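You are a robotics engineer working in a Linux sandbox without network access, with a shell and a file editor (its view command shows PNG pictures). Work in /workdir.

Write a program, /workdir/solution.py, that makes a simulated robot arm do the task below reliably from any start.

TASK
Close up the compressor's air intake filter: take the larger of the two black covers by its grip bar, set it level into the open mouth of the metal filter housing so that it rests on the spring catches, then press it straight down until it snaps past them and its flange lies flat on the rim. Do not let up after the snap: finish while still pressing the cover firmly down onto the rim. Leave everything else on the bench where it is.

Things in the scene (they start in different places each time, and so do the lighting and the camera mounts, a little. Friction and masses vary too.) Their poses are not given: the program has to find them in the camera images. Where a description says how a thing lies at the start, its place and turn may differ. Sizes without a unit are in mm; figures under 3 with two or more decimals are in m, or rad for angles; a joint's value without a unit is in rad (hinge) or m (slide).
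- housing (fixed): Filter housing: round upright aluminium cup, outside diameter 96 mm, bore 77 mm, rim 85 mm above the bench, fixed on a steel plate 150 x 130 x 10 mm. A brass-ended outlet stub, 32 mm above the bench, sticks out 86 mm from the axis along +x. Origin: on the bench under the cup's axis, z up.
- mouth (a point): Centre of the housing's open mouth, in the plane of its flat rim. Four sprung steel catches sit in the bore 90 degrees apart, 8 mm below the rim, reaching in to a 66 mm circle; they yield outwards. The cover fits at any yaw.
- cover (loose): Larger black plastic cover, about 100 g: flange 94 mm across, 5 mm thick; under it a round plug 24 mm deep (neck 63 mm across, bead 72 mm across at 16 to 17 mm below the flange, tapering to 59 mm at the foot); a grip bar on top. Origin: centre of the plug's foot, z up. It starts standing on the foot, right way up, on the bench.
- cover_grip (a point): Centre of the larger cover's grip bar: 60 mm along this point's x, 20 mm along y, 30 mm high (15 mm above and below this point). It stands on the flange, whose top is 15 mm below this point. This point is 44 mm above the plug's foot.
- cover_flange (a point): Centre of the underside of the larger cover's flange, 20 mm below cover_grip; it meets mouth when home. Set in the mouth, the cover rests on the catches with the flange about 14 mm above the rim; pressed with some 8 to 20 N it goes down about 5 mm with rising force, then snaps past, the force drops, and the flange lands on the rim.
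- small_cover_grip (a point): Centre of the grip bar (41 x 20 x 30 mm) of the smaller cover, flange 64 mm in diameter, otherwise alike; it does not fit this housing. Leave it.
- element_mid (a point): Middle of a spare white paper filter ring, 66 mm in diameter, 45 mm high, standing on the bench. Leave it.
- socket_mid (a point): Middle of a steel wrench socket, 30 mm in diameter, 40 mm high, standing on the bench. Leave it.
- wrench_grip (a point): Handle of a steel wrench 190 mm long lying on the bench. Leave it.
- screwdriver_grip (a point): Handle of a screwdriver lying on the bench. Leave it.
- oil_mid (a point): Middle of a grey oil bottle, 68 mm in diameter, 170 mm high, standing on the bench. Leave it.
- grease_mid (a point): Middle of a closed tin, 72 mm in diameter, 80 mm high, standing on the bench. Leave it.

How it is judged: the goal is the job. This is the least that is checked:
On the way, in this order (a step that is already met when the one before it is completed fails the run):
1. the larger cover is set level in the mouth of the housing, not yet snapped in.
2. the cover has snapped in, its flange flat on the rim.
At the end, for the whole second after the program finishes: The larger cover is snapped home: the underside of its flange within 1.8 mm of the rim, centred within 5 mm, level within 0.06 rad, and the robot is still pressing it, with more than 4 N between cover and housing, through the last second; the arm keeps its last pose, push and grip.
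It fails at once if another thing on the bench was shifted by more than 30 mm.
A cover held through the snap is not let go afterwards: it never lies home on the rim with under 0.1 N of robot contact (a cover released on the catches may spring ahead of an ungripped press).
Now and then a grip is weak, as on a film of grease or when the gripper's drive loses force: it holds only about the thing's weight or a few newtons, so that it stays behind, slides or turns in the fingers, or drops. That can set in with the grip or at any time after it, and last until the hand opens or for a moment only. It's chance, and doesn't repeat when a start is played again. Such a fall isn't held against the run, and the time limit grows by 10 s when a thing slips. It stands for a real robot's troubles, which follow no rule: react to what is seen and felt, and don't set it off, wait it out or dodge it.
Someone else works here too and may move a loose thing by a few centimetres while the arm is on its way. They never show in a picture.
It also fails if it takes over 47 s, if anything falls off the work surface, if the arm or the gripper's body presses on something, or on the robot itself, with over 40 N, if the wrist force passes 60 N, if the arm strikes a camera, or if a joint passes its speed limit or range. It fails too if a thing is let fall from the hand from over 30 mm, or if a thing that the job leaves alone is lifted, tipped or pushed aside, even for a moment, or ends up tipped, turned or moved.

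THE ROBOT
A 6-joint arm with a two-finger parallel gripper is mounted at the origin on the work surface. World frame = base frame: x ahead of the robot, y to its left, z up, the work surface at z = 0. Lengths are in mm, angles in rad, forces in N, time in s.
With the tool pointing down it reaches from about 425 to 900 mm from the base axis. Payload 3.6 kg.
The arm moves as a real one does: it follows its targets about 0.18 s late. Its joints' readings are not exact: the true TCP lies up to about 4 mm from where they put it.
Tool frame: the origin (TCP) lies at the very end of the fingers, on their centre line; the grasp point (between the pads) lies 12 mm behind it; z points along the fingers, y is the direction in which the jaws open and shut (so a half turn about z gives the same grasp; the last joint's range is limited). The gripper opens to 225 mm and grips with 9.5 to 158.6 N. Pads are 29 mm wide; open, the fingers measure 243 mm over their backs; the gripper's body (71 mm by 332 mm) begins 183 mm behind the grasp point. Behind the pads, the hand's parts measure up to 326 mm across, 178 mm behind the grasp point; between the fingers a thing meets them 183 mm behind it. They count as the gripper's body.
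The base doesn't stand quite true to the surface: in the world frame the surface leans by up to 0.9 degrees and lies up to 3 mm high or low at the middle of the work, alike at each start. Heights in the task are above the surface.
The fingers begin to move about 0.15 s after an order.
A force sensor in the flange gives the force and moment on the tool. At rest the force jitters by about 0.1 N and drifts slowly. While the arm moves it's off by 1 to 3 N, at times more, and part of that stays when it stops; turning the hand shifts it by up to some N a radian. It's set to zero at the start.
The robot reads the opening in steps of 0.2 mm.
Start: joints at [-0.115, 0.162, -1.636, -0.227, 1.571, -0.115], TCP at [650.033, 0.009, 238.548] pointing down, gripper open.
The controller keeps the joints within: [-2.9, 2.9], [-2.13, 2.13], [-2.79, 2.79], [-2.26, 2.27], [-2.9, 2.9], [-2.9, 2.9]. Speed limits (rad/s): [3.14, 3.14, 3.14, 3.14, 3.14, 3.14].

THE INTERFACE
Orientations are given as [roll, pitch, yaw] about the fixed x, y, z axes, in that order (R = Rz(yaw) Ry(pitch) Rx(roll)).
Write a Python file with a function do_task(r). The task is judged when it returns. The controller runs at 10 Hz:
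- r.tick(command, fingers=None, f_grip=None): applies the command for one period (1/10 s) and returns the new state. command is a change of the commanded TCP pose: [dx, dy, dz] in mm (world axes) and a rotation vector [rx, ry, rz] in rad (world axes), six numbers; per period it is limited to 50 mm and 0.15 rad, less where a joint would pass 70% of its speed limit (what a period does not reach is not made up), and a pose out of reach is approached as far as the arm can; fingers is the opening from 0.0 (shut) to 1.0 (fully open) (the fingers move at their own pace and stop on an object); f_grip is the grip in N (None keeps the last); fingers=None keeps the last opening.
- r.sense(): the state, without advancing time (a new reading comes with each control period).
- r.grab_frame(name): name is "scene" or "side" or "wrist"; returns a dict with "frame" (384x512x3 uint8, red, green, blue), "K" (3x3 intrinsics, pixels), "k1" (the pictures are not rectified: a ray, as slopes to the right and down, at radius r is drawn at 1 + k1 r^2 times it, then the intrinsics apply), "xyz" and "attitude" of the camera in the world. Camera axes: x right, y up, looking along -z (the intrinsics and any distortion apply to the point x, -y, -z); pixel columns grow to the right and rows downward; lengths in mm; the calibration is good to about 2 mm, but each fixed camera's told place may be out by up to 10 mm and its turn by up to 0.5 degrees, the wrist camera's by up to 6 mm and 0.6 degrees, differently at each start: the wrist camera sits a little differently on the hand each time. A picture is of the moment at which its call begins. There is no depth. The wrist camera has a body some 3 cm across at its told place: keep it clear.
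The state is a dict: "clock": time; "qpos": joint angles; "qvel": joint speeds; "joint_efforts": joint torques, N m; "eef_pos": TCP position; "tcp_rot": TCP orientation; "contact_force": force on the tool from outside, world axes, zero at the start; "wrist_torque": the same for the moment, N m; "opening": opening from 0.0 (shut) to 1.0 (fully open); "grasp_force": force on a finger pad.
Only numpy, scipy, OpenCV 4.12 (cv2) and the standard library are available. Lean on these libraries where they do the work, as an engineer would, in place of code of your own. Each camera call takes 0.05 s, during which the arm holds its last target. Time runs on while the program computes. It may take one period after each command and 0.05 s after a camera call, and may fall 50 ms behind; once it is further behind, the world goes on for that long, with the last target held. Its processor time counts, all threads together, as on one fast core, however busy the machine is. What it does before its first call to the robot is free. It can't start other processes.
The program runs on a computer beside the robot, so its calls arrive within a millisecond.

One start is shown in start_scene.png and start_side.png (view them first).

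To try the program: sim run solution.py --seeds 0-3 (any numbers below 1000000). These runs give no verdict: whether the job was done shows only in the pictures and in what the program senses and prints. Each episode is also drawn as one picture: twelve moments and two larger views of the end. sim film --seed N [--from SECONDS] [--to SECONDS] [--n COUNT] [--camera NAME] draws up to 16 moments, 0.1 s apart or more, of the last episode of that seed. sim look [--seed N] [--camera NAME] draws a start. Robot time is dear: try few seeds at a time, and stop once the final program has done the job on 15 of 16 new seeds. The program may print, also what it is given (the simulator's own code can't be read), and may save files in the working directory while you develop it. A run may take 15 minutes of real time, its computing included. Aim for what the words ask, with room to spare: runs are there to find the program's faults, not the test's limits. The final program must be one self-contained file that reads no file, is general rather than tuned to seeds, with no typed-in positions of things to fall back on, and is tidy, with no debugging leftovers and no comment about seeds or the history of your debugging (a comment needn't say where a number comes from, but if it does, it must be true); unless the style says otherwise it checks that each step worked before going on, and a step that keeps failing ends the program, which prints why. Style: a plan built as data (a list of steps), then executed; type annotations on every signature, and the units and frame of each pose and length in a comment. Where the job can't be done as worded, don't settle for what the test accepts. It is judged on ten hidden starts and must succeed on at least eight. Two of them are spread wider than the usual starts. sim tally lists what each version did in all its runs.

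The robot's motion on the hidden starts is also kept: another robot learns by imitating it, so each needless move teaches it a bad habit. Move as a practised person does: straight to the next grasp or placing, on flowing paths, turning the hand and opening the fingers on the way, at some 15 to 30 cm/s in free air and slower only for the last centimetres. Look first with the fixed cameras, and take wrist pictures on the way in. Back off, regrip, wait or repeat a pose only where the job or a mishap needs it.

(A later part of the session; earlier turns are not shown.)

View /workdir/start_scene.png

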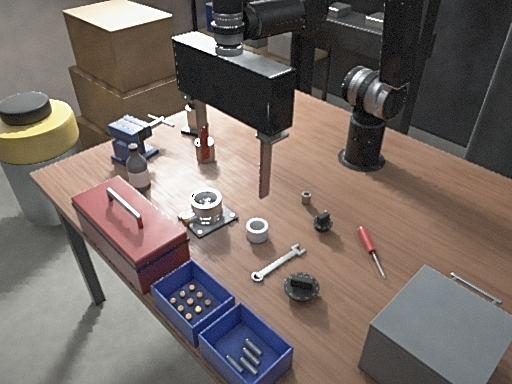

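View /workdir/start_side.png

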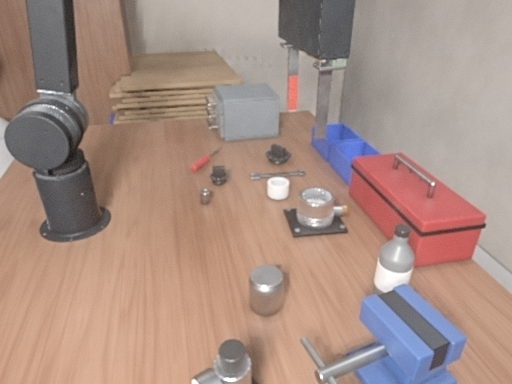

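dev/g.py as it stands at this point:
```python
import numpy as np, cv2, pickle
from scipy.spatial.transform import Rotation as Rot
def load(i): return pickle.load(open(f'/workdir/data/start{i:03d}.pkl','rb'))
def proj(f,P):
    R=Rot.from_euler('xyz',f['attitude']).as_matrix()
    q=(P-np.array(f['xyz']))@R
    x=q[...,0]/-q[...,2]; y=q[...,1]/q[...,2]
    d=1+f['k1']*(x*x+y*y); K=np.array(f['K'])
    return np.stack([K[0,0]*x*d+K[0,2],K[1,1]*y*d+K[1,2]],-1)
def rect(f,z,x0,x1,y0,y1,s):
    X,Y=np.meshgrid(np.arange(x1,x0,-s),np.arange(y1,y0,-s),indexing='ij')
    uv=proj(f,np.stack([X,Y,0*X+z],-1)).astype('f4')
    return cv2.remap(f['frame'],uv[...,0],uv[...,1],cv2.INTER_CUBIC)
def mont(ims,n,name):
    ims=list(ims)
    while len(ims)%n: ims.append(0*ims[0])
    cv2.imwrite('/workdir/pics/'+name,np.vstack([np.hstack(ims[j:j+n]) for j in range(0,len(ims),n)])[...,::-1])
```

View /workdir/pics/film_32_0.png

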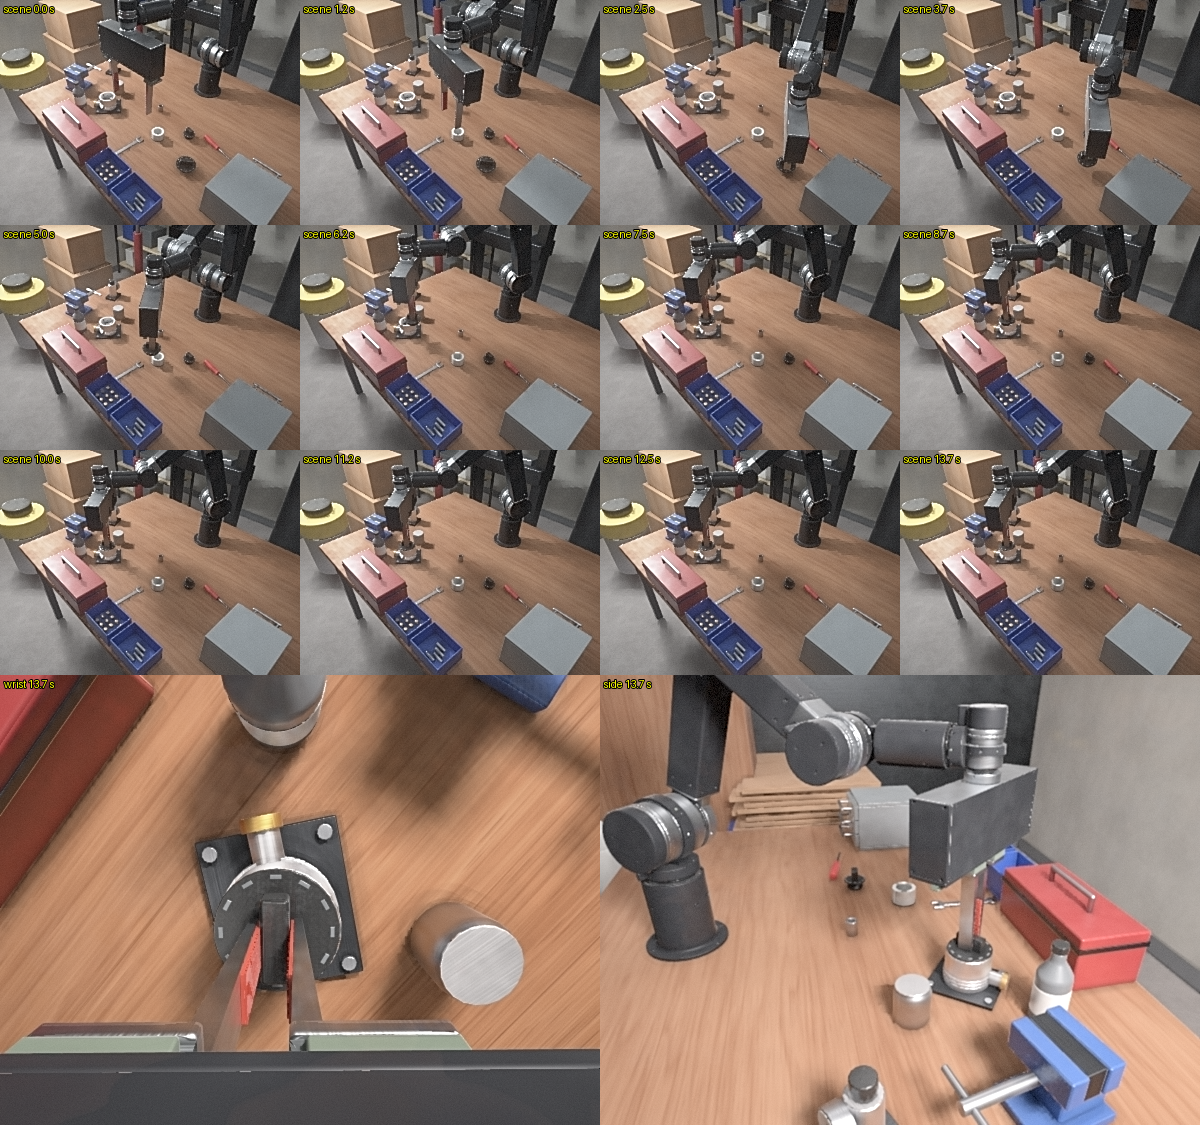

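```bash
cd /workdir/dev; python3 - <<'E'
from g import *
np.set_printoptions(precision=2,suppress=True,linewidth=220)
d=pickle.load(open('../data/a001.pkl','rb'))
S=d['states']; s0=[s for s in S if s['clock']>5.9][0]
print(s0['qpos'])
for s,(m,_,_) in zip(S,d['cmds']):
    if s['clock']>5.8: print(round(s['clock'],2),np.array(m[:3]),'p',s['eef_pos']-s0['eef_pos'],'F',s['contact_force'].round(1),'dq',((s['qpos']-s0['qpos'])*1e3).round(1)[:5],'tau',(s['joint_efforts']-s0['joint_efforts']).round(1)[:5],'pit',(s['tcp_rot'][1]*1e3).round(1),round(s['grasp_force']))
for s in S:
    if 2.2<s['clock']<3.3: print(s['clock'],s['opening']*225,s['grasp_force'],s['contact_force'],s['eef_pos'])
E
```

```text
[-0.21  0.09 -2.13 -0.65  1.57 -0.15]
5.81 [ 0.  0. -1.] p [0.01 0.02 1.02] F [-0.5 -0.3 -0.5] dq [ 0.  -1.7  1.8  3.4  0. ] tau [ 0.1  0.   0.  -0.   0. ] pit -0.2 50
5.91 [ 0.  0. -1.] p [0. 0. 0.] F [-0.4  0.2 -0.6] dq [0. 0. 0. 0. 0.] tau [0. 0. 0. 0. 0.] pit -0.2 50
6.01 [ 0.  0. -1.] p [-0.01  0.01 -1.02] F [-0.5  0.1 -0.5] dq [ 0.   1.7 -1.8 -3.4  0. ] tau [ 0.  -0.1 -0.1 -0.  -0. ] pit -0.2 50
6.11 [ 0.  0. -1.] p [-0.01  0.03 -2.01] F [-1.4  0.5  1.2] dq [ 0.   3.4 -3.5 -6.8  0. ] tau [ 0.   0.5 -0.3  0.1  0. ] pit -0.2 50
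6.21 [ 0.  0. -1.] p [ 0.22  0.01 -2.76] F [-3.   2.2  5.9] dq [  0.    4.9  -5.  -10.5   0.1] tau [-0.1  2.7 -1.5  0.4  0. ] pit -0.8 50
6.31 [-0.07  0.05 -0.77] p [ 0.51 -0.04 -3.41] F [-4.6  3.7 10.2] dq [  0.    6.3  -6.4 -14.    0.1] tau [ 0.2  4.3 -2.5  0.8 -0. ] pit -1.5 50
6.41 [-0.16  0.12 -0.6 ] p [ 0.77 -0.09 -3.87] F [-7.8  4.4 15.3] dq [  0.1   7.3  -7.7 -17.2   0.1] tau [ 0.4  6.7 -3.5  0.9  0.1] pit -2.3 50
6.51 [-0.31  0.17 -0.4 ] p [ 0.71 -0.09 -4.49] F [-6.7  4.  15. ] dq [  0.    8.2  -9.2 -19.7   0.1] tau [ 1.2  6.2 -3.5  1.  -0. ] pit -2.5 50
6.61 [-0.25  0.15 -0.41] p [ 0.7  -0.08 -4.84] F [-7.4  4.  16.5] dq [  0.1   8.5 -10.5 -21.9   0.1] tau [ 1.9  7.3 -4.2  1.3  0.1] pit -3.0 50
6.71 [-0.29  0.15 -0.35] p [ 0.6  -0.06 -5.2 ] F [-5.4  3.6 15. ] dq [  0.    8.8 -11.9 -23.8   0.1] tau [ 2.7  6.6 -4.4  1.7  0. ] pit -3.3 50
6.81 [-0.19  0.13 -0.41] p [ 0.48 -0.04 -5.5 ] F [-4.1  3.2 14. ] dq [  0.    8.9 -13.1 -25.5   0.1] tau [ 3.4  6.6 -4.9  2.   0. ] pit -3.6 50
6.91 [-0.13  0.1  -0.45] p [ 0.29 -0.02 -5.9 ] F [-3.1  2.3 12.5] dq [  0.    9.1 -14.4 -27.    0.1] tau [ 3.9  5.9 -4.6  1.9  0.1] pit -3.7 50
7.01 [-0.08  0.06 -0.51] p [ 0.16  0.03 -6.27] F [-3.3  3.1 14.1] dq [  0.    9.5 -15.5 -28.6   0.1] tau [ 4.4  6.6 -5.1  2.3  0.1] pit -3.8 50
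7.11 [-0.1   0.09 -0.45] p [ 0.08  0.04 -6.7 ] F [-2.5  3.1 12.8] dq [  0.   10.  -16.6 -30.4   0.1] tau [ 5.   6.3 -5.2  2.3  0. ] pit -3.9 50
7.21 [-0.07  0.08 -0.5 ] p [-0.52  0.17 -7.71] F [ 2.6  0.8 -4.6] dq [  0.   10.9 -18.1 -31.6   0.1] tau [ 5.4 -0.1 -1.2  0.8  0. ] pit -2.7 50
7.31 [ 0.03  0.01 -1.  ] p [-1.38  0.29 -9.09] F [ 1.1 -1.   1.7] dq [  0.   12.3 -19.9 -32.8  -0. ] tau [ 8.   0.8 -2.2  1.1  0. ] pit -0.7 50
7.41 [ 0.    0.   -0.94] p [-1.3   0.26 -9.72] F [ 1.7 -1.7  1.7] dq [  0.   13.5 -21.1 -35.4  -0.1] tau [10.4  1.3 -2.7  1.4 -0. ] pit -1.0 50
7.51 [ 0.01 -0.01 -0.94] p [ -1.35   0.3  -10.66] F [ 2.7 -1.   0.1] dq [  0.   15.1 -22.6 -38.4  -0. ] tau [12.7  0.6 -2.7  1.6  0. ] pit -0.8 50
7.61 [ 0.04 -0.01 -1.  ] p [ -1.7    0.42 -11.91] F [ 3.7  0.7 -2.9] dq [  0.   16.9 -24.5 -41.2   0.1] tau [15.  -0.8 -1.8  1.1  0.1] pit 0.0 50
7.71 [ 0.08  0.02 -1.  ] p [ -1.84   0.47 -13.03] F [ 4.1  2.1 -2.4] dq [  0.   18.7 -26.2 -44.4   0.1] tau [17.5 -0.8 -1.9  1.   0.1] pit 0.4 50
7.81 [ 0.11  0.06 -1.  ] p [ -1.73   0.45 -13.93] F [ 3.   1.6 -1.6] dq [  0.   20.5 -27.6 -47.7   0.1] tau [20.1 -0.4 -1.8  0.8  0. ] pit 0.2 50
7.91 [ 0.06  0.03 -1.  ] p [ -1.81   0.42 -15.01] F [ 1.5  0.3 -1.1] dq [  0.   22.5 -29.2 -50.9   0. ] tau [23.  -0.5 -1.3  0.3  0. ] pit 0.5 50
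8.01 [ 0.  0. -1.] p [ -1.82   0.41 -16.04] F [-0.2  0.  -0.3] dq [  0.   24.3 -30.7 -54.2   0. ] tau [26.  -0.6 -0.9 -0.1 -0. ] pit 0.7 50
8.11 [ 0.  0. -1.] p [ -1.17   0.28 -16.47] F [-1.2 -0.3  6.4] dq [  0.   26.  -31.8 -58.4   0. ] tau [28.8  2.7 -3.6  1.3 -0.1] pit -0.8 50
8.21 [ 0.    0.   -0.76] p [ -0.19   0.32 -16.54] F [-2.3  0.2 13.6] dq [  0.5  27.3 -32.5 -62.8   0. ] tau [25.9  6.2 -6.4  2.7 -0. ] pit -3.0 50
8.31 [-0.02  0.   -0.47] p [  0.63   0.27 -16.56] F [-4.1  0.6 20.9] dq [  0.7  28.4 -33.2 -66.4   0. ] tau [25.9  9.2 -8.7  3.6 -0. ] pit -5.0 50
8.41 [-0.11  0.02 -0.17] p [  1.01   0.22 -16.59] F [-13.4   1.7  33.8] dq [  0.8  28.8 -33.8 -68.6  -0. ] tau [25.7 14.4 -9.5  3.2 -0. ] pit -6.1 50
8.51 [-0.57  0.07  0.34] p [  1.1    0.2  -16.63] F [-16.8   1.8  39.9] dq [  0.8  28.9 -34.4 -69.9  -0. ] tau [ 25.6  12.9 -10.2   3.3   0. ] pit -6.7 50
8.61 [-0.75  0.08  0.58] p [  1.15   0.21 -16.61] F [-18.8   2.5  46.8] dq [  0.8  28.9 -34.7 -70.5   0. ] tau [ 25.2   2.  -12.5   4.5   0.1] pit -7.0 50
8.71 [-0.79  0.1   0.86] p [  1.12   0.2  -16.64] F [-17.    1.9  50.1] dq [  0.8  28.8 -34.9 -70.6  -0. ] tau [ 24.7 -14.7 -15.1   6.5   0.1] pit -7.0 50
8.81 [-0.75  0.08  1.  ] p [  1.11   0.2  -16.64] F [-13.5   1.8  50. ] dq [  0.8  28.8 -34.9 -70.6  -0. ] tau [ 24.1 -31.3 -17.   10.   -0. ] pit -7.0 50
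8.91 [-0.58  0.08  0.99] p [  0.78   0.28 -16.57] F [ 2.7 -1.5 22.1] dq [  0.8  28.  -35.7 -70.6   0. ] tau [ 23.5 -42.7 -13.4  14.5  -0. ] pit -7.0 50
9.01 [ 0.04 -0.02 -0.13] p [  0.17   0.4  -16.45] F [ 2.  -1.5 13.7] dq [  0.8  26.4 -37.1 -70.5   0. ] tau [ 23.2 -46.7  -9.   18.4   0. ] pit -7.1 50
9.11 [ 0.02 -0.01 -0.46] p [ -0.4    0.54 -16.49] F [ 2.5 -2.  14.7] dq [  0.8  25.5 -37.7 -69.5  -0. ] tau [ 23.2 -46.   -9.6  17.5   0. ] pit -6.4 50
9.21 [ 0.04 -0.04 -0.42] p [ -0.5    0.55 -16.53] F [ 2.9 -2.3 17.2] dq [  0.8  25.4 -37.9 -69.5  -0. ] tau [ 23.  -43.7 -11.1  16.6  -0. ] pit -6.3 50
9.31 [ 0.06 -0.05 -0.32] p [ -0.53   0.54 -16.54] F [ 3.3 -2.3 19.7] dq [  0.8  25.4 -38.  -69.5  -0. ] tau [ 22.8 -38.8 -12.2  14.8   0. ] pit -6.3 50
9.41 [ 0.08 -0.06 -0.22] p [ -0.55   0.56 -16.56] F [ 4.  -2.4 21.8] dq [  0.8  25.3 -38.  -69.5  -0. ] tau [ 22.7 -34.3 -13.5  13.2  -0.2] pit -6.3 50
9.51 [ 0.11 -0.07 -0.14] p [ -0.56   0.55 -16.57] F [ 4.  -2.7 22.3] dq [  0.8  25.3 -38.  -69.5  -0. ] tau [ 22.2 -30.6 -13.9  11.8   0. ] pit -6.2 50
9.61 [ 0.11 -0.08 -0.12] p [ -0.57   0.57 -16.59] F [ 4.1 -2.6 22.5] dq [  0.8  25.4 -38.1 -69.5   0. ] tau [ 21.9 -27.2 -14.   10.8   0. ] pit -6.2 50
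9.71 [ 0.12 -0.07 -0.11] p [ -0.57   0.56 -16.57] F [ 4.1 -2.6 22.4] dq [  0.8  25.3 -38.1 -69.5   0. ] tau [ 21.3 -24.  -13.7  10.1  -0.1] pit -6.2 50
9.81 [ 0.12 -0.07 -0.11] p [ -0.55   0.57 -16.56] F [ 4.2 -2.7 22.5] dq [  0.8  25.3 -38.1 -69.5   0. ] tau [ 21.  -21.1 -13.4   9.4  -0.1] pit -6.3 50
9.91 [ 0.12 -0.08 -0.11] p [ -0.56   0.56 -16.57] F [ 4.2 -2.8 22.5] dq [  0.8  25.3 -38.1 -69.5  -0. ] tau [ 20.7 -18.1 -13.    8.9  -0.1] pit -6.2 50
10.01 [ 0.12 -0.08 -0.11] p [ -0.54   0.56 -16.55] F [ 4.1 -2.6 22.4] dq [  0.8  25.3 -38.  -69.6   0. ] tau [ 20.2 -15.  -12.6   8.5  -0.1] pit -6.3 50
10.11 [ 0.12 -0.08 -0.11] p [ -0.54   0.55 -16.54] F [ 3.7 -2.5 22.9] dq [  0.8  25.3 -38.  -69.6  -0. ] tau [ 19.9 -12.  -12.1   7.9   0. ] pit -6.3 50
10.21 [ 0.1  -0.07 -0.1 ] p [ -0.54   0.56 -16.54] F [ 4.  -2.4 22.6] dq [  0.8  25.3 -38.  -69.5  -0. ] tau [ 19.3  -9.1 -11.7   7.3   0. ] pit -6.3 50
10.31 [ 0.11 -0.07 -0.1 ] p [ -0.56   0.56 -16.57] F [ 3.9 -2.5 22.4] dq [  0.8  25.4 -38.1 -69.6  -0. ] tau [ 19.   -6.3 -11.4   6.9  -0. ] pit -6.2 50
10.41 [ 0.11 -0.07 -0.11] p [ -0.55   0.56 -16.56] F [ 4.1 -2.4 22.7] dq [  0.8  25.3 -38.  -69.5  -0. ] tau [ 18.7  -3.5 -10.8   6.2  -0.1] pit -6.3 50
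10.51 [ 0.11 -0.07 -0.1 ] p [ -0.55   0.55 -16.56] F [ 1.  -1.8 21.7] dq [  0.8  25.3 -38.1 -69.6  -0. ] tau [ 18.2  -0.6 -10.5   6.   -0. ] pit -6.3 50
10.61 [ 0.   -0.   -0.14] p [ -0.56   0.56 -16.58] F [ 0.8 -1.8 21.6] dq [  0.8  25.4 -38.1 -69.6  -0. ] tau [ 18.    1.9 -10.4   5.5  -0. ] pit -6.3 50
10.71 [ 0.    0.   -0.15] p [ -0.54   0.56 -16.56] F [ 1.  -1.8 21.5] dq [  0.8  25.3 -38.1 -69.6  -0. ] tau [ 18.    3.8 -10.8   4.8  -0.1] pit -6.3 50
2.2083 63.922774170595034 0.0 [ 0.37  0.43 -0.17] [566.79 239.01  51.19]
2.3083 63.922774170595034 0.0 [ 0.18  0.17 -0.22] [566.5  238.92  42.95]
2.4083 63.922774170595034 0.0 [-0.13 -0.03 -0.2 ] [566.08 238.79  38.01]
2.5083 61.02597171573424 0.0 [-0.69  0.73  0.3 ] [565.95 238.76  35.83]
2.6083 49.43876189629103 0.0 [-0.48  0.67  0.54] [565.89 238.76  34.94]
2.7083 36.11347060393133 0.0 [-0.47  0.2   0.79] [565.85 238.73  34.54]
2.8083 22.595059147914256 0.057826414704322815 [-0.15 -0.01  0.79] [565.75 238.7   34.28]
2.9083 19.891376856710842 49.88181531429291 [-0.37  0.11  1.03] [565.81 238.74  34.32]
3.0083 19.891376856710842 49.88364100456238 [-0.51  0.18  1.07] [565.82 238.72  34.31]
3.1083 19.891376856710842 49.88525569438934 [2.45 1.14 1.07] [564.67 238.42  34.35]
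3.2083 19.891376856710842 49.87955868244171 [-0.2  -0.68 -5.72] [560.38 237.18  39.27]
```

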